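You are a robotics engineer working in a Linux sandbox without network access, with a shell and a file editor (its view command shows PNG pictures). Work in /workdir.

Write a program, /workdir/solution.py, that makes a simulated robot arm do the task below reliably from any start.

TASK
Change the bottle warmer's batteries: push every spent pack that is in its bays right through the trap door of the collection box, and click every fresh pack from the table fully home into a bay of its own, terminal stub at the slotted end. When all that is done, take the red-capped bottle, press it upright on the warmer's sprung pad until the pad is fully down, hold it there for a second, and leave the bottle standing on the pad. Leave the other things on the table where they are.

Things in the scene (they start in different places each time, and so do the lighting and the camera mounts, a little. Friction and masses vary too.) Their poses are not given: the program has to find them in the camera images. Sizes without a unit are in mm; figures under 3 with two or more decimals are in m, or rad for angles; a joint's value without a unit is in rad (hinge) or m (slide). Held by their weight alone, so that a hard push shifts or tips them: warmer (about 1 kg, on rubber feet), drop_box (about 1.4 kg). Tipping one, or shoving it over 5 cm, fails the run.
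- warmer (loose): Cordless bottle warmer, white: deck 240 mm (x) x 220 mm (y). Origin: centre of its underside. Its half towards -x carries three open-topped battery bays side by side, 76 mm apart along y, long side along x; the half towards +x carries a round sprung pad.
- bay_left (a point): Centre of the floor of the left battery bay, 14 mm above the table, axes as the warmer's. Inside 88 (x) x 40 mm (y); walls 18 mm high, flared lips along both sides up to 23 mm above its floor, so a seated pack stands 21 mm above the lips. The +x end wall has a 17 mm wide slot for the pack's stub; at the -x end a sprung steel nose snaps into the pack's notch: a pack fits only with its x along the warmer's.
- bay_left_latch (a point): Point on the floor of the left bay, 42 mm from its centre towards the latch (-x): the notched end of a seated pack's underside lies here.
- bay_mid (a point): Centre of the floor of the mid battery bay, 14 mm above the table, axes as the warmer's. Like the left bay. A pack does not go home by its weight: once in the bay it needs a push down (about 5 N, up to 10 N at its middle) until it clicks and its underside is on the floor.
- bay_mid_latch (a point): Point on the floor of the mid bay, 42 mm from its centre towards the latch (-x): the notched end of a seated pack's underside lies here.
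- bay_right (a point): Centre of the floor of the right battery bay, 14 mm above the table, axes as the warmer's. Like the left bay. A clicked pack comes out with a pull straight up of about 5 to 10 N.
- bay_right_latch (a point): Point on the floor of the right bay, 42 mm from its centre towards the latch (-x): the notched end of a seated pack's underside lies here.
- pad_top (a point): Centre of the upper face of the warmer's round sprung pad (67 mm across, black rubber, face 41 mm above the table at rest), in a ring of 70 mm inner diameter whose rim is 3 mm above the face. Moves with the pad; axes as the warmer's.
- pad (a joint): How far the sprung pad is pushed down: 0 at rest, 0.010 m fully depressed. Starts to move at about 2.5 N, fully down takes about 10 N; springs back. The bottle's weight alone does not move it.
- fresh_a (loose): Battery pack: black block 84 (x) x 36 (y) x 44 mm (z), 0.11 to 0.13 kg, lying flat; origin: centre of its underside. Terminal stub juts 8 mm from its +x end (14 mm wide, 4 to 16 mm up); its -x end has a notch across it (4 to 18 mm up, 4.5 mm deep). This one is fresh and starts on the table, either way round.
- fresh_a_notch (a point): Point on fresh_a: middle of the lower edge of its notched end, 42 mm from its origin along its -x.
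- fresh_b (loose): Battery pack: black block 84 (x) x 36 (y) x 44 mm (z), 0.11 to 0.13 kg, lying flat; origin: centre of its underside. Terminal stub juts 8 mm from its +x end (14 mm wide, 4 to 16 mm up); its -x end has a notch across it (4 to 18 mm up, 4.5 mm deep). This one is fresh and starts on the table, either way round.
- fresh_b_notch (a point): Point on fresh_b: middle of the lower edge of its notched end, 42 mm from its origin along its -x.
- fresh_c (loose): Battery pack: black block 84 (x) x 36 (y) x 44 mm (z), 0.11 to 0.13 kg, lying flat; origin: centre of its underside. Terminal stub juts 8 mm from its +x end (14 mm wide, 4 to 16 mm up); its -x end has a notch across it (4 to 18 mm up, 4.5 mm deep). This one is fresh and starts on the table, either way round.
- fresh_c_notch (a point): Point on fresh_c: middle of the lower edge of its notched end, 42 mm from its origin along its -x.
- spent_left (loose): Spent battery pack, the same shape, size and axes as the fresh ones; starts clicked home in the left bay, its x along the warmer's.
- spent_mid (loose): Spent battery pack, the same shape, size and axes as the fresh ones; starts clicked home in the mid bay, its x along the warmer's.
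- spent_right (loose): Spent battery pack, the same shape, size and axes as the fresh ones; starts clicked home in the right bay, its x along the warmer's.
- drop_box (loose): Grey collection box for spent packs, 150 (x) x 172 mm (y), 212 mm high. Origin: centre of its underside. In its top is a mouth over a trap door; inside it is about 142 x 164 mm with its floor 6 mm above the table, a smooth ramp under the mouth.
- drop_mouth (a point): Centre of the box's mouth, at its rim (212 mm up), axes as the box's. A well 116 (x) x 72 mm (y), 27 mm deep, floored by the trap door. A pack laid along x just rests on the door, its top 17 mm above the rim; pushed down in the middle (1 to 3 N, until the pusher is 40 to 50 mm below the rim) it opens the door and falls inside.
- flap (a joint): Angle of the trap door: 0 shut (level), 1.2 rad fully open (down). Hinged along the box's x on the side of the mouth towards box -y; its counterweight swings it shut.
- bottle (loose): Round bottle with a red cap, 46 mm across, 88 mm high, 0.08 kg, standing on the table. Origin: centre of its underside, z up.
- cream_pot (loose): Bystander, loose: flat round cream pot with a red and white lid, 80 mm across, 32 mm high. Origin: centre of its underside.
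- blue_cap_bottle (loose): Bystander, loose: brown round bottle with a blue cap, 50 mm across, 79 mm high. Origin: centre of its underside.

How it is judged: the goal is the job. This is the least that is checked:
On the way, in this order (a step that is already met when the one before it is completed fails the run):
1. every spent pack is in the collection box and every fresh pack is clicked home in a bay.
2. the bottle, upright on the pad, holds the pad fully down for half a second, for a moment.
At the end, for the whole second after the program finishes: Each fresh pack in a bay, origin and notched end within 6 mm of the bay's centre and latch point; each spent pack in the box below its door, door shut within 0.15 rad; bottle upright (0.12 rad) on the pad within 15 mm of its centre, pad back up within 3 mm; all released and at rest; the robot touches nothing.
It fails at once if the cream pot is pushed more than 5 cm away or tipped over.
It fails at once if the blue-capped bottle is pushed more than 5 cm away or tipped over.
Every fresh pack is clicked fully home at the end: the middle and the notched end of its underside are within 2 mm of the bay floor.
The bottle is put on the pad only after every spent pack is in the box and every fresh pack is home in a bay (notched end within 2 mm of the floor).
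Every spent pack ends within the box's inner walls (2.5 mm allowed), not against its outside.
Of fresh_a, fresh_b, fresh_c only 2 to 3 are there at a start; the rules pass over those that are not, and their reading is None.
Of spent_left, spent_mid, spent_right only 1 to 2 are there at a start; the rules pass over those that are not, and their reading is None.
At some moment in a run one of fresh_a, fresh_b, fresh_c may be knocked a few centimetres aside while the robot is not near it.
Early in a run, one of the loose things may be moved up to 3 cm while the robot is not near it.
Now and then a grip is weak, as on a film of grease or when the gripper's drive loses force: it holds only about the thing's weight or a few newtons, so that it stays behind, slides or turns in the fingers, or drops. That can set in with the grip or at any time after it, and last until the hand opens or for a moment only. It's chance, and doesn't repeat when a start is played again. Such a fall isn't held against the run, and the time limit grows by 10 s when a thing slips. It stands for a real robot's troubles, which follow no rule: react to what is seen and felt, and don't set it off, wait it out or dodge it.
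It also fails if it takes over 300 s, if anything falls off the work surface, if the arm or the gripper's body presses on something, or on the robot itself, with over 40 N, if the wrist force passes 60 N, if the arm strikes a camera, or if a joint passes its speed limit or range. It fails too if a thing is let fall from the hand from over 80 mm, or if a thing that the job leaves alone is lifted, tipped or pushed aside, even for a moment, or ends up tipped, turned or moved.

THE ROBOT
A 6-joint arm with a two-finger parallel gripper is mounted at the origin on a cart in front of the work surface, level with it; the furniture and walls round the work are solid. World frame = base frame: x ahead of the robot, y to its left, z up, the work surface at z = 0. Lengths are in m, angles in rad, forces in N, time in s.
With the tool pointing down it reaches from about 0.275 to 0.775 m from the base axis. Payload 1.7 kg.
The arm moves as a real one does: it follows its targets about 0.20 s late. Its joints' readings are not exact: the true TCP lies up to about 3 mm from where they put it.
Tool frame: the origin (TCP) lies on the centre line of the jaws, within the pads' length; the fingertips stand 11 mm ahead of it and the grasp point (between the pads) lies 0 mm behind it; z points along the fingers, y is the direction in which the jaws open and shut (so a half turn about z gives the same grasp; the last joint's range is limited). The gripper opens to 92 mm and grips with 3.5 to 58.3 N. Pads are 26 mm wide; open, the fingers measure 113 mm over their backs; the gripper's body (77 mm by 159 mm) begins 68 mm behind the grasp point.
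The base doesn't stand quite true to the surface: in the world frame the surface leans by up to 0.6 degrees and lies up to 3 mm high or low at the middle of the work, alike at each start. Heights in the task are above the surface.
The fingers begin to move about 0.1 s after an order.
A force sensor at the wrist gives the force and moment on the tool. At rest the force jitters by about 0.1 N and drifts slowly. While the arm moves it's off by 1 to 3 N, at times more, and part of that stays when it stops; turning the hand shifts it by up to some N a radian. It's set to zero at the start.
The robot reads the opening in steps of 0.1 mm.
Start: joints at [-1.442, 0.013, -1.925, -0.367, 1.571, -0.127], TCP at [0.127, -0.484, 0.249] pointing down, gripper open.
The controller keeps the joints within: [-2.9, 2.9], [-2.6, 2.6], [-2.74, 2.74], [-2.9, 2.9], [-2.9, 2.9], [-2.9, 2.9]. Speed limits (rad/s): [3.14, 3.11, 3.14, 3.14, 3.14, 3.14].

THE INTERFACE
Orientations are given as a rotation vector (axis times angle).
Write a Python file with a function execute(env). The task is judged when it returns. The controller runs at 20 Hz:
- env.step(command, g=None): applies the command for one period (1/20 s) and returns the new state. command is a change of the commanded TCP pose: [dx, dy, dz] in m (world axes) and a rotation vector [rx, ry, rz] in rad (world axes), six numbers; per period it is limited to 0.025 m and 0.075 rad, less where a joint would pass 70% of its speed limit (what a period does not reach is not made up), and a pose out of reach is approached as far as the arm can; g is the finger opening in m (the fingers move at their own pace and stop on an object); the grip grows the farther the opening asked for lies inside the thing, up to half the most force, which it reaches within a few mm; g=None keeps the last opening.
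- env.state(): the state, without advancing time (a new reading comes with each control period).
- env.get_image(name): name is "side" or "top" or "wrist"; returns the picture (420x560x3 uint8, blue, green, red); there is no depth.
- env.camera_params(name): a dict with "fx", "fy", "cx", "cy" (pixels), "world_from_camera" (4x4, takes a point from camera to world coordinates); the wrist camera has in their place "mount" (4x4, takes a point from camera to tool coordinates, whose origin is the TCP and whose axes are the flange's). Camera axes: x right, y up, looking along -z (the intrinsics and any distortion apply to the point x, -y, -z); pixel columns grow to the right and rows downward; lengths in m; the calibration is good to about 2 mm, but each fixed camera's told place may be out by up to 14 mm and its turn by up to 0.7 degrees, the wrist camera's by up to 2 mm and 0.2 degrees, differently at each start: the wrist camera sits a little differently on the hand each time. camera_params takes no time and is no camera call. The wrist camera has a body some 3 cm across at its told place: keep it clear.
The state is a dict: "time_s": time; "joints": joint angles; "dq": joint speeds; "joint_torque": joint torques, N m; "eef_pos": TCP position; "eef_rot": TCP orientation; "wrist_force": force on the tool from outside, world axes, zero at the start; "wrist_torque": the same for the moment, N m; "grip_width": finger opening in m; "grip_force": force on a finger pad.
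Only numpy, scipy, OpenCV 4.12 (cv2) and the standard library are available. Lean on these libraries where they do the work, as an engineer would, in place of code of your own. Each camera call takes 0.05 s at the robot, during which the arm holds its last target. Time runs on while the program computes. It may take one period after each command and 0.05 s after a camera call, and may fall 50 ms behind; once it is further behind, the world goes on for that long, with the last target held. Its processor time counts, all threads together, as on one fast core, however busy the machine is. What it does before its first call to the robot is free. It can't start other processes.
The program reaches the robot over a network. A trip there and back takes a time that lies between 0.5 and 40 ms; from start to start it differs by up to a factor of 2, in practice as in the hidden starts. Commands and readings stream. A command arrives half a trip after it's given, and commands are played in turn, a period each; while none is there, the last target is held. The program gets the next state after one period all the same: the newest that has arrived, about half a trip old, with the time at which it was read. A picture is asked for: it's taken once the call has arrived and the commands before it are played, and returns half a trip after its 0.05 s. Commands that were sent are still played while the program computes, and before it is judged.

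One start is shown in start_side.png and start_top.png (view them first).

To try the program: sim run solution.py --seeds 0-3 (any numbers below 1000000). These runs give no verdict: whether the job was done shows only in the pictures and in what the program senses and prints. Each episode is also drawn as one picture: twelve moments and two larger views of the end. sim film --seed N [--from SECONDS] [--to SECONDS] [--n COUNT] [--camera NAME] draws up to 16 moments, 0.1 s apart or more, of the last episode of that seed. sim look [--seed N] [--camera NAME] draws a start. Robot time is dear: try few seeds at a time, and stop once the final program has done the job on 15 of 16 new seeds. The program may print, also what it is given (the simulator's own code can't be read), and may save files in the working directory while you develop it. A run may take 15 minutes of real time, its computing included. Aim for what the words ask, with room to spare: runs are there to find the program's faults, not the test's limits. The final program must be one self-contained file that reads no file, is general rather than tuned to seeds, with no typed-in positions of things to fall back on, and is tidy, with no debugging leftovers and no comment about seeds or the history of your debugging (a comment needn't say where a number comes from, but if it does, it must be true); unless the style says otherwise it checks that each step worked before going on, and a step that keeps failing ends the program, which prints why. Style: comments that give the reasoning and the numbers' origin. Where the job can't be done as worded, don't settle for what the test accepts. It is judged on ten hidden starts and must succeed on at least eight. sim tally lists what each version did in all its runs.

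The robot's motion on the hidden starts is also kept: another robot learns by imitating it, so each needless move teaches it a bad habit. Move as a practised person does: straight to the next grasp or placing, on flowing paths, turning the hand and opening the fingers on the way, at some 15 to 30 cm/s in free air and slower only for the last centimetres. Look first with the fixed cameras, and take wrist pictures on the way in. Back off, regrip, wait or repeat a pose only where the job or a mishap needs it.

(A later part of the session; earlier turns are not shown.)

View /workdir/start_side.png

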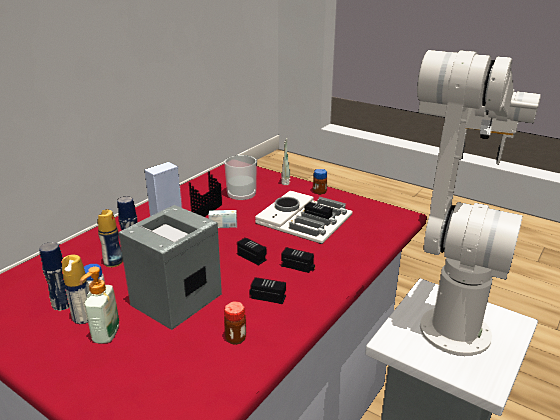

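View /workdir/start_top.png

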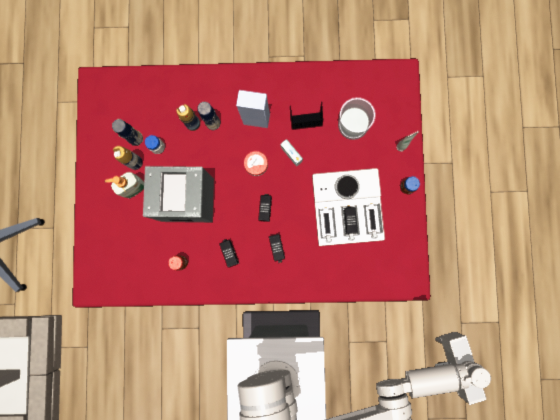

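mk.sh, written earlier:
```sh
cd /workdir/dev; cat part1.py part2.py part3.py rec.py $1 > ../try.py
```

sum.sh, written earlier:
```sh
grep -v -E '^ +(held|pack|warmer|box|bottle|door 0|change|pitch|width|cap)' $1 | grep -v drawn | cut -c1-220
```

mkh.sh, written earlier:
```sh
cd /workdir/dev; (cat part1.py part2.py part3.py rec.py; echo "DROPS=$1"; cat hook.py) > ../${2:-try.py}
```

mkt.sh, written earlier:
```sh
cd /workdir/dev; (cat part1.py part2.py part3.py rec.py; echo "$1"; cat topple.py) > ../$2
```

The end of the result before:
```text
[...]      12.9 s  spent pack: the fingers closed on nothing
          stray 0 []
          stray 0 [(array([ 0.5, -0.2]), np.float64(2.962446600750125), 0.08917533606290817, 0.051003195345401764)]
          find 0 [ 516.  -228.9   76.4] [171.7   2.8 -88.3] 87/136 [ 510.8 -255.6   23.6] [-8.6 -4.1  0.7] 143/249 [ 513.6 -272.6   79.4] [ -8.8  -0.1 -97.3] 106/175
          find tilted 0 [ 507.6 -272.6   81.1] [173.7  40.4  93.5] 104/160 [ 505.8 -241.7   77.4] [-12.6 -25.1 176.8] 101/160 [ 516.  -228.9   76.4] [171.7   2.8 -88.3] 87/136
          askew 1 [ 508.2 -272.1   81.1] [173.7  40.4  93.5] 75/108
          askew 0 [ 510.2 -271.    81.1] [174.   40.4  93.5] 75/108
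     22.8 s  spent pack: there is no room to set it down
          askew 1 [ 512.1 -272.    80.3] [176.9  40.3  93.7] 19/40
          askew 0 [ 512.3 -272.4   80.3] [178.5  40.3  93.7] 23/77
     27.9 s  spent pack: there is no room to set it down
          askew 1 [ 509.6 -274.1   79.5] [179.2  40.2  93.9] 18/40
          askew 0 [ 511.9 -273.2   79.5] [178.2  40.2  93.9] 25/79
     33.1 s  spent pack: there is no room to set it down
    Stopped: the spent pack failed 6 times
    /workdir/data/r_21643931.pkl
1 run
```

```bash
cd /workdir/dev && wc -l part*.py && cat part1.py
```

```bash
cd /workdir/dev && cat part2.py; cat mk.sh mkh.sh mkt.sh sum.sh rec.py
```

```bash
cd /workdir/dev && sed -n 1,330p part3.py
```

```bash
cd /workdir/dev && sed -n '331,$p' part3.py
```

```text
  380 part1.py
  230 part2.py
  945 part3.py
 1555 total
"""Change the bottle warmer's batteries, then press the bottle on its pad.

The top camera finds everything to within 2 or 3 cm. On the way in to each grasp or placing the
wrist camera fits an edge model of the thing, good to about 1 mm relative to the hand. Presses
end on the wrist force. Lengths are in m, angles in rad, forces in N.
"""
import itertools
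from dataclasses import dataclass

import cv2
import numpy as np
from scipy.ndimage import map_coordinates
from scipy.optimize import linear_sum_assignment
from scipy.spatial import ConvexHull
from scipy.spatial.transform import Rotation

# ---------------------------------------------------------------- sizes from the task sheet
PACK = np.array([0.084, 0.036, 0.044])
STUB = ((0.042, 0.050), (-0.007, 0.007), (0.004, 0.016))    # its x, y and z ranges on the pack
WARMER = (0.240, 0.220)
BAY_Y = (0.076, 0.0, -0.076)
BAY_FLOOR, BAY_WALL, BAY_LIP = 0.014, 0.032, 0.037          # heights above the table
PAD_Z, PAD_RADIUS, PAD_TRAVEL = 0.041, 0.0335, 0.010
BOX = np.array([0.150, 0.172, 0.212])
MOUTH = (0.116, 0.072)
DOOR_Z = BOX[2] - 0.027
BOTTLE_WIDTH, BOTTLE_HEIGHT = 0.046, 0.088
TIP = 0.011                                                 # fingertips ahead of the TCP
REACH = (0.275, 0.775)

# ---------------------------------------------------------------- sizes measured in wrist pictures
BAY_X, PAD_X = -0.048, 0.0655                               # on the warmer
STRIP = (0.070, 0.018)                                      # black strip on each bay's floor
STRIPE = (0.0035, 0.0262)                                   # four light stripes on a pack's top
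STRIPE_X = (-0.012, -0.004, 0.004, 0.012)
CAP_RADIUS = 0.0215

X, Y, Z, ROLL, PITCH, YAW = range(6)


# ================================================================ geometry
def pose(x=0.0, y=0.0, z=0.0, yaw=0.0, pitch=0.0, roll=0.0):
    T = np.eye(4)
    T[:3, :3] = Rotation.from_euler('ZYX', [yaw, pitch, roll]).as_matrix()
    T[:3, 3] = x, y, z
    return T


def apply(T, points):
    return np.asarray(points) @ T[:3, :3].T + T[:3, 3]


def swung(T, rotvec, centre):
    U = np.eye(4)
    U[:3, :3] = Rotation.from_rotvec(rotvec).as_matrix()
    U[:3, 3] = centre - U[:3, :3] @ centre
    return U @ T


def turned(T, angle):
    """T turned about the vertical through its own origin."""
    return swung(T, (0, 0, angle), T[:3, 3])


def yaw_of(T):
    return np.arctan2(T[1, 0], T[0, 0])


def wrap(angle, period=2 * np.pi):
    return (angle + period / 2) % period - period / 2


def gap(a, b):
    """Distance between two points, seen from above."""
    return float(np.hypot(a[0] - b[0], a[1] - b[1]))


def outside(T, size, points):
    """How far points lie outside the rectangular footprint of a thing at T."""
    local = apply(np.linalg.inv(T), points)[..., :2]
    return np.linalg.norm(np.maximum(np.abs(local) - np.divide(size[:2], 2), 0), axis=-1)


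def block(xs, ys, zs):
    return np.array(list(itertools.product(xs, ys, zs)))


def rectangle(x, y, z, length, width):
    return np.array([[x + i * length / 2, y + j * width / 2, z]
                     for i, j in ((1, 1), (-1, 1), (-1, -1), (1, -1))])


def circle(x, y, z, radius):
    a = np.linspace(0, 2 * np.pi, 32, endpoint=False)
    return np.c_[x + radius * np.cos(a), y + radius * np.sin(a), np.full_like(a, z)]


# ================================================================ edge models
# A model has one row per edge sample: point, direction, channel. Seen from the camera, the
# channel is higher on the left of the direction. GREY ("not red") and WARM ("green over blue")
# are ratios, so they part things from the crimson table top in sun and shadow alike.
BRIGHT, GREY, WARM = range(3)


def edges(corners, channel, step, closed=True):
    """Samples about `step` apart along a polygon."""
    corners = np.vstack([corners, corners[0]]) if closed else np.array(corners)
    sides = np.diff(corners, axis=0)
    lengths = np.linalg.norm(sides, axis=1)
    counts = np.maximum(1, np.round(lengths / step).astype(int))
    side = np.repeat(np.arange(len(sides)), counts)
    along = np.concatenate([(np.arange(n) + 0.5) / n for n in counts])[:, None]
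    return np.c_[corners[side] + along * sides[side], sides[side] / lengths[side, None], np.full(len(side), channel)]


# The pack's upper edges are rounded; a 3 mm chamfer fits their outline.
PACK_BODY = np.vstack([block((-0.042, 0.042), (-0.018, 0.018), (0.0, 0.041)),
                       block((-0.039, 0.039), (-0.015, 0.015), [PACK[2]])])
PACK_STUB = block(*STUB)
BOX_BODY = block((-BOX[0] / 2, BOX[0] / 2), (-BOX[1] / 2, BOX[1] / 2), (0.0, BOX[2]))
BOTTLE_BODY = np.vstack([circle(0, 0, z, radius) for z, radius in (
    (0.006, BOTTLE_WIDTH / 2), (0.060, BOTTLE_WIDTH / 2), (BOTTLE_HEIGHT - 0.002, CAP_RADIUS))])
# The stripes' short ends alone tell a pack that is farther off from one that is pitched, so
# they get as many samples as they can take.
STRIPES = np.vstack([edges(rectangle(x, 0, PACK[2], *STRIPE), BRIGHT, 0.003) for x in STRIPE_X]
                    + [edges([(x + end * 0.0012, end * STRIPE[1] / 2, PACK[2]),
                              (x - end * 0.0012, end * STRIPE[1] / 2, PACK[2])], BRIGHT, 0.0005, closed=False)
                       for x in STRIPE_X for end in (-1, 1)])
STRIPS = [edges(rectangle(BAY_X, y, BAY_FLOOR, *STRIP)[::-1], BRIGHT, 0.005) for y in BAY_Y]
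# The deck's outline, at the heights of its rounded edges: 11 mm on the bays' half, 26 mm on the pad's.
DECK = np.vstack([
    edges([(0.03, -0.11, 0.026), (0.12, -0.11, 0.026), (0.12, 0.11, 0.026), (0.03, 0.11, 0.026)],
          GREY, 0.005, closed=False),
    edges([(-0.095, 0.11, 0.011), (-0.12, 0.11, 0.011), (-0.12, -0.11, 0.011), (-0.095, -0.11, 0.011)],
          GREY, 0.005, closed=False),
    edges(circle(PAD_X, 0, PAD_Z, PAD_RADIUS)[::-1], BRIGHT, 0.01)])
LAMPS = np.vstack([edges(circle(0.066, y, 0.028, 0.004)[::-4], BRIGHT, 0.003) for y in (0.0705, 0.0855)])
CAP = edges(circle(0, 0, BOTTLE_HEIGHT, CAP_RADIUS), GREY, 0.01)


def warmer_model(empty_bays):
    return np.vstack([DECK, LAMPS] + [STRIPS[i] for i in empty_bays])


def pack_model(view, T, step=0.004, on_table=True):
    """The pack's outline as this camera sees it at pose T, stub included."""
    parts = [view.outline(T, corners) for corners in (PACK_BODY, PACK_STUB)]
    rows = []
    for (corners, _), (_, other) in zip(parts, parts[::-1]):
        samples = edges(corners, GREY, step) if on_table else edges(corners[::-1], BRIGHT, step)
        hidden = [cv2.pointPolygonTest(other, uv, True) > -0.5
                  for uv in view.project(apply(T, samples[:, :3])).tolist()]
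        rows.append(samples[~np.array(hidden)])
    return np.vstack(rows)


def bottle_model(view, T, step=0.004, on_table=True):
    corners, _ = view.outline(T, BOTTLE_BODY)
    return edges(corners, WARM, step) if on_table else edges(corners[::-1], GREY, step)


def box_model(view, T):
    """The box's outline against the table, and its lit top against the sides that show."""
    corners, _ = view.outline(T, BOX_BODY)
    eye = apply(np.linalg.inv(T), view.eye)
    top = edges(rectangle(0, 0, BOX[2], *BOX[:2]), BRIGHT, 0.01)
    facing = (np.cross(top[:, 3:6], (0, 0, 1)) * (eye - top[:, :3])).sum(1) > 0
    return np.vstack([edges(corners, GREY, 0.01), top[facing]])


@dataclass
class Fit:
    pose: np.ndarray
    hits: int       # samples that lie on an edge of the picture
    seen: int       # samples that are in the picture and not behind the hand
    misfit: float   # mean of the squared distances to those edges, each capped at 1 pixel

    def good(self, least, share=0.6):
        return self.hits >= max(least, share * self.seen)

    @property
    def score(self):
        return 2 * self.hits - self.seen


class View:
    """One picture and the camera pose it was taken from."""

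    def __init__(self, image, params, world_from_camera):
        K = np.array([[params['fx'], 0, params['cx']], [0, params['fy'], params['cy']], [0, 0, 1]])
        self.P = K @ np.diag([1, -1, -1]) @ np.linalg.inv(world_from_camera)[:3]
        self.eye, self.focal, self.image = world_from_camera[:3, 3], params['fx'], image
        blue, green, red = cv2.split(image.astype(np.float32))
        total = red + green + 12        # the 12 calms the noise in black
        warm = np.minimum(cv2.blur((green - blue) / total, (3, 3)), 0.03) * 4
        self.planes = [red, 1 - (red - green) / total, warm]
        self.clear = np.ones(green.shape, np.uint8)

    def shift(self, offset):
        """Correct the camera's place."""
        self.P[:, 3] -= self.P[:, :3] @ offset
        self.eye = self.eye + offset

    def project(self, points):
        h = np.asarray(points) @ self.P[:, :3].T + self.P[:, 3]
        return h[..., :2] / h[..., 2:]

    def on_plane(self, pixels, z):
        pixels = np.reshape(pixels, (-1, 2))
        rays = np.linalg.solve(self.P[:, :3], np.c_[pixels, np.ones(len(pixels))].T).T
        return self.eye + rays * (z - self.eye[2]) / rays[:, 2:]

    def outline(self, T, corners):
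        """The corners that make up a convex part's outline, in model order, and their pixels."""
        uv = self.project(apply(T, corners)).astype(np.float32)
        order = cv2.convexHull(uv, clockwise=True, returnPoints=False).ravel()
        return corners[order], uv[order]

    def paint(self, mask, T, corners, value):
        cv2.fillConvexPoly(mask, np.round(self.outline(T, corners)[1]).astype(np.int32), value)

    def sample(self, plane, points):
        return map_coordinates(plane, self.project(points).T[::-1], order=1)

    def _trace(self, model, T):
        points = apply(T, model[:, :3])
        uv = self.project(points)
        along = self.project(points + 1e-3 * model[:, 3:6] @ T[:3, :3].T) - uv
        along /= np.linalg.norm(along, axis=1, keepdims=True)
        return points, uv, np.c_[along[:, 1], -along[:, 0]]

    def search(self, candidates, span, step=0.003, axes=np.eye(3)[:2]):
        """Slide each (model, pose) over a grid along two axes; return the best pose and its index."""
        blur = max(0.8, 0.5 * step * self.focal / np.linalg.norm(self.eye - candidates[0][1][:3, 3]))
        slopes = {}
        for channel in {int(c) for model, _ in candidates for c in model[:, 6]}:
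            plane, full = (cv2.log(self.planes[BRIGHT] + 10), 0.6) if channel == BRIGHT else (self.planes[channel], 0.3)
            # A step of height h, blurred, has the slope h / (2.5 blur); Sobel gives 8 times that.
            smooth = cv2.GaussianBlur(plane, (0, 0), blur) * (2.5 * blur / 8 / full)
            slopes[channel] = cv2.merge([cv2.Sobel(smooth, -1, 1, 0) * self.clear,
                                         cv2.Sobel(smooth, -1, 0, 1) * self.clear])
        ticks = np.arange(-round(span / step), round(span / step) + 1) * step
        shifts = np.stack(np.meshgrid(ticks, ticks), -1).reshape(-1, 2) @ axes
        dh = (shifts @ self.P[:, :3].T).astype(np.float32)
        best = (-np.inf, None, None)
        for index, (model, T) in enumerate(candidates):
            points, _, normal = self._trace(model, T)
            h = (points @ self.P[:, :3].T + self.P[:, 3]).astype(np.float32)
            score = np.zeros(len(shifts), np.float32)
            for channel in set(model[:, 6].astype(int)):
                mine = model[:, 6] == channel
                u, v, w = (h[mine, k, None] + dh[:, k] for k in range(3))
                slope = cv2.remap(slopes[channel], u / w, v / w, cv2.INTER_NEAREST)
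                n = normal[mine].astype(np.float32)
                score += np.clip(slope[..., 0] * n[:, :1] + slope[..., 1] * n[:, 1:], 0, 1).sum(0)
            if score.max() / len(model) > best[0]:
                best = (score.max() / len(model), pose(*shifts[score.argmax()]) @ T, index)
        return best[1:]

    def fit(self, model, T, free, reaches=(6, 3, 2), frame=np.eye(3)):
        """Pull the model onto the nearest edges, looking `reach` pixels to each side of it.

        `free` lists the shifts and turns allowed, along and about the columns of `frame`.
        """
        lever = 0.05        # a turn is weighed as the shift it makes at this radius
        for reach in reaches:
            points, uv, normal = self._trace(model, T)
            s = np.arange(-reach - 1.5, reach + 1.6, 0.5)
            grid = (uv[:, None] + s[:, None] * normal[:, None]).astype(np.float32)
            seen = cv2.remap(self.clear, grid, None, cv2.INTER_NEAREST).all(1)
            channel = model[:, 6:].astype(int)
            profile = np.choose(channel, [cv2.remap(plane, grid, None, cv2.INTER_LINEAR) for plane in self.planes])
            rise = profile[:, 4:] - profile[:, :-4]
            contrast = rise / np.where(channel == BRIGHT, profile[:, 4:] + profile[:, :-4] + 12, 1)
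            pick = np.argmax(np.minimum(contrast, 0.5) * (1 - 0.3 * np.abs(s[2:-2]) / reach), 1)
            found = seen & (contrast[np.arange(len(pick)), pick] > 0.12)
            between = s[1:] - 0.25
            steep = (np.maximum(np.diff(profile), 0) * (np.abs(between - s[2:-2][pick, None]) < 1.6)) ** 2
            offset = steep @ between / (steep.sum(1) + 1e-9)

            centre = points.mean(0)
            moves = [frame[:, k] if k < 3 else np.cross(frame[:, k - 3], points - centre) / lever
                     for k in free]
            J = np.stack([((self.project(points + 1e-4 * m) - uv) * normal).sum(1) / 1e-4 for m in moves], 1)
            x = np.zeros(len(free))
            for scale in reach / np.arange(1, 5):       # outliers lose their weight step by step
                w = found / (1 + ((offset - J @ x) / scale) ** 2) ** 2
                # The damping leaves alone what the picture says nothing about.
                x = np.linalg.solve(J.T @ (w[:, None] * J) + 3e4 * np.eye(len(free)), J.T @ (w * offset))
            change = np.zeros(6)
            change[list(free)] = x
            T = pose(*frame @ change[:3]) @ swung(T, frame @ change[3:] / lever, centre)
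        miss = np.where(found, np.abs(offset - J @ x), np.inf)[seen]
        return Fit(T, int(np.sum(miss < 0.6 * reach)), len(miss), np.sum(np.minimum(miss, 1) ** 2) / max(len(miss), 1))


# ================================================================ finding things from above
def blobs(view, mask, z):
    """Centre, long-side direction, length and width of each blob, as if it lay at height z."""
    contours, tree = cv2.findContours(mask.astype(np.uint8), cv2.RETR_CCOMP, cv2.CHAIN_APPROX_NONE)
    for i, contour in enumerate(contours):
        if len(contour) >= 12 and tree[0, i, 3] < 0:        # neither a speck nor a hole
            centre, (a, b), degrees = cv2.minAreaRect(view.on_plane(contour, z)[:, :2].astype(np.float32))
            yield np.array(centre), np.radians(degrees if a > b else degrees + 90), max(a, b), min(a, b)


def opened(mask, pixels):
    disc = cv2.getStructuringElement(cv2.MORPH_ELLIPSE, (int(pixels) | 1,) * 2)
    return cv2.morphologyEx(mask.astype(np.uint8), cv2.MORPH_OPEN, disc)


def in_reach(point):
    return REACH[0] < np.hypot(*point[:2]) < REACH[1]


def table_mask(view):
    """The table top is the largest patch of crimson; things on it are inside its convex hull."""
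    crimson = (view.planes[GREY] < 0.62) & (view.image[..., 0] >= view.image[..., 1])
    contours = cv2.findContours(opened(crimson, 3), cv2.RETR_EXTERNAL, cv2.CHAIN_APPROX_SIMPLE)[0]
    mask = np.zeros(crimson.shape, np.uint8)
    return cv2.fillConvexPoly(mask, cv2.convexHull(max(contours, key=cv2.contourArea)), 1) > 0


def find_warmer_and_box(view):
    """They are the only things on the table that are over 130 mm across both ways."""
    bulky = opened(table_mask(view) & (view.planes[GREY] > 0.7), 0.13 * view.focal / view.eye[2])
    warmers, boxes = [], []
    for centre, yaw, length, width in blobs(view, bulky, 0.02):
        T, _ = view.search([(DECK[::2], pose(*centre, 0, a)) for a in np.arange(0, 2 * np.pi, 0.1)], 0.015)
        warmers.append(view.fit(DECK, T, (X, Y, YAW), (5, 4)))
        middle = view.on_plane(view.project([*centre, 0.02]), BOX[2] / 2)[0, :2]
        poses = [pose(*middle, 0, a) for a in np.arange(-np.pi / 2, np.pi / 2, 0.08)]
        T, _ = view.search([(box_model(view, T), T) for T in poses], 0.033)
        boxes.append(view.fit(box_model(view, T), T, (X, Y, YAW), (3, 2, 2)))
    return tuple(max(fits, key=lambda fit: fit.score, default=None) for fits in (warmers, boxes))


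def box_right_way_round(view, box):
    """From above the box looks the same both ways round, but its -x wall bears a black label."""
    if apply(np.linalg.inv(box), view.eye)[0] > 0:
        box = turned(box, np.pi)
    wall = block([-BOX[0] / 2], np.linspace(-0.055, 0.055, 12), np.linspace(0.05, 0.17, 13))
    label, paint = np.percentile(view.sample(view.planes[BRIGHT], apply(box, wall)), (8, 70))
    return box if label < 0.65 * paint else turned(box, np.pi)


def bay_is_filled(view, warmer, bay):
    """Where a pack's top would be it is black right across; an empty bay shows its white floor."""
    ends = block(BAY_X + np.array([-0.03, -0.024, 0.024, 0.03]), BAY_Y[bay] + np.linspace(-0.014, 0.014, 15),
                 [BAY_FLOOR + PACK[2] / 2])
    deck = np.median(view.sample(view.planes[BRIGHT], apply(warmer, circle(PAD_X, 0, 0.028, 0.05))))
    return np.percentile(view.sample(view.planes[BRIGHT], apply(warmer, ends)), 80) < 0.55 * deck


def find_packs(view, warmer, box):
    """Poses of the black blocks on the open table, stub end as far as so few pixels tell."""
    for centre, yaw, length, width in blobs(view, opened((view.planes[GREY] > 0.72) & (view.clear > 0), 5), 0.03):
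        point = np.r_[centre, 0]
        shade = np.median(view.sample(view.planes[BRIGHT], apply(pose(*centre, 0.04, yaw), PACK_BODY * (0.6, 0.4, 0))))
        if not (0.07 < length < 0.115 and 0.025 < width < 0.065 and shade < 120 and in_reach(centre)
                and outside(warmer, WARMER, point) > 0 and outside(box, BOX, point) > 0):
            continue
        fits = []
        for T in (pose(*centre, 0, yaw), pose(*centre, 0, yaw + np.pi)):
            fit = view.fit(pack_model(view, T), T, (X, Y, YAW), (3, 2))
            stub = view.sample(view.planes[GREY], apply(fit.pose, [(0.048, 0, 0.016), (-0.048, 0, 0.016)]))
            fits.append((stub[0] - stub[1], fit))
        fit = max(fits, key=lambda pair: pair[0])[1]
        if fit.good(20):
            yield fit.pose


def find_bottle(view):
    """The cap is a disc of salmon red: yellower than the table, half the cream pot's size."""
    hue, saturation, _ = cv2.split(cv2.cvtColor(view.image, cv2.COLOR_BGR2HSV))
    salmon = ((hue < 12) | (hue > 178)) & (saturation > 35) & (saturation < 175) & (view.image[..., 1] > 45)
    fits = [view.fit(CAP, pose(*centre), (X, Y), (2, 2))
            for centre, _, length, width in blobs(view, opened(salmon, 5), BOTTLE_HEIGHT)
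            if 0.028 < width and length < 0.06 and in_reach(centre)]
    return max(fits, key=lambda fit: fit.score, default=None)
```

```text


# ================================================================ the arm
DT = 0.05
CRUISE, RISE, DESCENT, CAREFUL, PRESS = 0.28, 0.16, 0.12, 0.05, 0.018    # m/s
TURN = 1.3                  # rad/s; the controller allows 1.5
BLEND = np.hanning(11)[1:-1] / np.hanning(11).sum()     # rounds every corner over 0.45 s
SHOULDER_OFFSET = 0.0637    # the arm's plane passes this far beside the base axis (from the start pose)
WRIST_HEIGHT = 0.25         # rough distance from the TCP back to the wrist joints
WRIST_LIMIT = 2.84          # the last joint stops at 2.9
PICTURE_AGE = 0.055         # a picture shows the arm this long before the state that follows it (measured)
SQUEEZE = 0.012             # asking this much less than a thing's width gives the full grip
STIFFNESS = 5000.0          # N/m between the target and an arm that is held up (measured)
FIRM = 15.0                 # a sound grip reads 29 N
COLLISION = 38.0            # wrist force that no step of the job needs


class Mishap(Exception):
    """A step did not work."""


class Dropped(Mishap):
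    """The thing in the hand is gone."""


class WeakGrip(Mishap):
    """The fingers have lost their force, with a long way still to go."""


class Gone(Mishap):
    """A thing that fell is not in the top picture."""


class NotSeen(Mishap):
    """The wrist camera does not find a thing where it should be."""


def tool(q):
    """Tool pose for q = x, y, z, yaw, pitch; at zero yaw and pitch it points down, camera ahead."""
    return pose(*q, roll=np.pi)


def raised(q, height):
    return q + (0, 0, height, 0, 0)


def backed(q, distance):
    """q drawn back along the fingers."""
    return q - np.r_[tool(q)[:3, 2] * distance, 0, 0]


def wrist_can(q):
    """With the tool down, the last joint's angle is the first joint's minus the hand's yaw.

    That is only roughly so for a leaning hand, which therefore keeps well inside the limits.
    """
    x, y = backed(q, WRIST_HEIGHT)[:2]
    radius, leaning = np.hypot(x, y), abs(q[4]) > 0.4
    if not (0.36 < radius < 0.68 if leaning else in_reach((x, y))):
        return False
    return abs(np.arctan2(y, x) - np.arcsin(SHOULDER_OFFSET / radius) - q[3]) < (2.0 if leaning else WRIST_LIMIT)


def hand_at(T, near):
    """The q of tool pose T, with the whole turns of yaw that lie nearest to `near`."""
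    yaw = np.arctan2(T[0, 1], -T[1, 1])
    pitch = np.arctan2(-T[2, 0], -T[2, 2])
    return np.r_[T[:3, 3], near + wrap(yaw - near), pitch]


class Arm:
    """Streams a queue of small pose changes. Moves overlap in the queue, so paths flow."""

    def __init__(self, env):
        self.env, self.state = env, env.state()
        self.q = hand_at(self.measured(), 0.0) * (1, 1, 1, 1, 0)
        self.queue = np.zeros((0, 5))
        self.busy = 0.0             # periods until the last planned line ends, its rounding aside
        self.opening = None
        self.gripped = None         # width of the thing in the hand
        self.trusted = False        # that grip has been firm so far
        self.wrist = env.camera_params('wrist')

    def measured(self, state=None):
        state = state or self.state
        T = pose(*state['eef_pos'])
        T[:3, :3] = Rotation.from_rotvec(state['eef_rot']).as_matrix()
        return T

    @property
    def position(self):
        return self.state['eef_pos']

    @property
    def push(self):
        return self.state['wrist_force'][2]

    @property
    def goal(self):
        return self.q + self.queue.sum(0)

    def _add(self, change, start, periods):
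        done = np.clip((np.arange(np.ceil(start + periods) + 1) - start) / periods, 0, 1)
        shares = np.convolve(np.diff(done), BLEND)
        self.queue = np.pad(self.queue, ((0, max(0, len(shares) - len(self.queue))), (0, 0)))
        self.queue[:len(shares)] += np.outer(shares, change)
        self.busy = max(self.busy, start + periods)

    @staticmethod
    def _periods(change, speed):
        turn = np.hypot(change[3], 1.6 * change[4])     # pitching swings the whole forearm
        return max(np.linalg.norm(change[:3]) / speed, turn / TURN, 1e-3) / DT

    def line(self, q, speed):
        """Append a straight move to the plan."""
        change = q - self.goal
        self._add(change, self.busy, self._periods(change, speed))

    def steer(self, q):
        """Bend the move under way so that it ends at q."""
        change = q - self.goal
        self._add(change, 0, 1.5 * self._periods(change, DESCENT) + 1)

    def brake(self):
        """Drop the plan and come to rest."""
        self.queue, self.busy = self.queue[:1].sum(0) * np.linspace(0.8, 0.2, 4)[:, None], 0.0
        self.run()
        # The controller drops what a period does not reach; at rest and free, such a loss shows.
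        if self.wait(0.8, lambda: np.abs(self.state['dq']).max() < 0.004) and abs(self.push) < 5:
            now = hand_at(self.measured(), self.q[3])
            if np.any(np.abs(now - self.q) > (0.003, 0.003, 0.003, 0.02, 0.02)):
                self.q = now

    def step(self):
        change = self.queue[0] if len(self.queue) else np.zeros(5)
        self.queue, self.busy = self.queue[1:], max(0.0, self.busy - 1)
        turn = Rotation.from_matrix(tool(self.q + change)[:3, :3] @ tool(self.q)[:3, :3].T)
        self.q = self.q + change
        self.state = self.env.step(np.r_[change[:3], turn.as_rotvec()], self.opening)
        if self.gripped and self.state['grip_width'] < self.gripped - 0.005:
            self.gripped = None
            raise Dropped('it slipped out of the fingers')
        if self.gripped and self.trusted and self.state['grip_force'] < FIRM and gap(self.position, self.goal) > 0.12:
            self.trusted = False
            raise WeakGrip('the grip has gone weak')

    def run(self, until=lambda: False):
        """Play the plan; True if `until` came true first, with the rest of the plan still queued."""
        while len(self.queue):
            if until():
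                return True
            self.step()
            if np.linalg.norm(self.state['wrist_force']) > COLLISION:
                self.stop()
                raise Mishap('the hand ran into something')
        return until()

    def wait(self, seconds, until=lambda: False):
        for _ in range(round(seconds / DT)):
            if until():
                return True
            self.step()
        return until()

    def stop(self, lean=0.0):
        """The target runs ahead of the arm: take it back to the arm, or to `lean` below it."""
        back = self.position - (0, 0, lean) - self.q[:3]
        steps = int(np.linalg.norm(back) / 0.015) + 1
        self.queue, self.busy = np.tile(np.r_[back / steps, 0, 0], (steps, 1)), 0.0
        for _ in range(steps):
            self.step()

    def descend(self, force, zero=None, lag=0.2):
        """Play the plan, and `lag` longer, until the hand is pushed up with `force`; True if it was."""
        zero = self.push if zero is None else zero

        def felt():
            return self.push - zero > force

        if not (self.run(felt) or self.wait(lag, felt)):
            return False
        self.stop(force / STIFFNESS)
        return True

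    def close_on(self, width):
        """Shut the fingers until they have stopped; returns the width they hold."""
        self.opening = width - SQUEEZE
        widths = []

        def stopped():
            widths.append(self.state['grip_width'])
            moved = widths[0] - widths[-1] > 0.002 or len(widths) > 8
            return moved and widths[-2] - widths[-1] < 3e-4

        self.wait(1.5, stopped)
        return widths[-1]

    def release(self, opening):
        held, self.gripped, self.opening = self.state['grip_width'], None, opening
        if not self.wait(1.5, lambda: self.state['grip_width'] > min(held + 0.004, opening - 0.001)):
            raise Mishap('the fingers do not open')

    def look(self):
        """A wrist picture, posed where the moving arm was when it was taken, the hand masked out."""
        before = self.env.state()
        image = self.env.get_image('wrist')
        self.state = self.env.state()
        back = PICTURE_AGE / max(self.state['time_s'] - before['time_s'], PICTURE_AGE)
        T, earlier = self.measured(), self.measured(before)
        turn = Rotation.from_matrix(T[:3, :3].T @ earlier[:3, :3]).as_rotvec()
        T[:3, :3] = T[:3, :3] @ Rotation.from_rotvec(back * turn).as_matrix()
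        T[:3, 3] += back * (earlier[:3, 3] - T[:3, 3])
        view = View(image, self.wrist, T @ self.wrist['mount'])
        view.tool = T
        # The fingers, their carriages and the rail, as the wrist pictures show them, plus 1 mm.
        half = (before['grip_width'], self.state['grip_width'])
        inner, outer = min(half) / 2 - 0.001, max(half) / 2
        for side in (-1, 1):
            view.paint(view.clear, T, np.vstack([
                block((-0.014, 0.014), (side * inner, side * (outer + 0.010)), [TIP + 0.002]),
                block((-0.016, 0.016), (side * inner, side * (outer + 0.014)), [-0.068])]), 0)
            view.paint(view.clear, T, block((-0.02, 0.016), (side * inner, side * (outer + 0.05)), [-0.068]), 0)
        view.paint(view.clear, T, block((-0.03, 0.008), (-0.1, 0.1), [-0.068]), 0)
        return view

    def fixed_view(self, name='top'):
        params = self.env.camera_params(name)
        view = View(self.env.get_image(name), params, params['world_from_camera'])
        self.state = self.env.state()
        return view
cd /workdir/dev; cat part1.py part2.py part3.py rec.py $1 > ../try.py
cd /workdir/dev; (cat part1.py part2.py part3.py rec.py; echo "DROPS=$1"; cat hook.py) > ../${2:-try.py}
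cd /workdir/dev; (cat part1.py part2.py part3.py rec.py; echo "$1"; cat topple.py) > ../$2
grep -v -E '^ +(held|pack|warmer|box|bottle|door 0|change|pitch|width|cap)' $1 | grep -v drawn | cut -c1-220


import pickle as _pk, time as _tm
class _Rec:
    def __init__(s, env): s.env=env; s.log=[]; s.pics=[]; s.cmd=np.zeros(6); s.hook=None
    def state(s): return s.env.state()
    def camera_params(s,n): return s.env.camera_params(n)
    def step(s,c,g=None):
        if s.hook: g=s.hook(s,g)
        st=s.env.step(c,g); s.cmd=s.cmd+c; s.log.append((s.cmd,g,st)); return st
    def get_image(s,n):
        a=s.env.state(); im=s.env.get_image(n); s.pics.append((n,a,s.env.state(),im)); return im
_execute=execute
def execute(env):
    r=_Rec(env); r.hook=globals().get('HOOK')
    try: _execute(r)
    finally:
        r.get_image('top'); r.get_image('side')
        n='/workdir/data/r_%d.pkl'%(_tm.time()*1000%1e8)
        _pk.dump((r.log,r.pics,{c:env.camera_params(c) for c in('top','side','wrist')}),open(n,'wb')); print(n)
```

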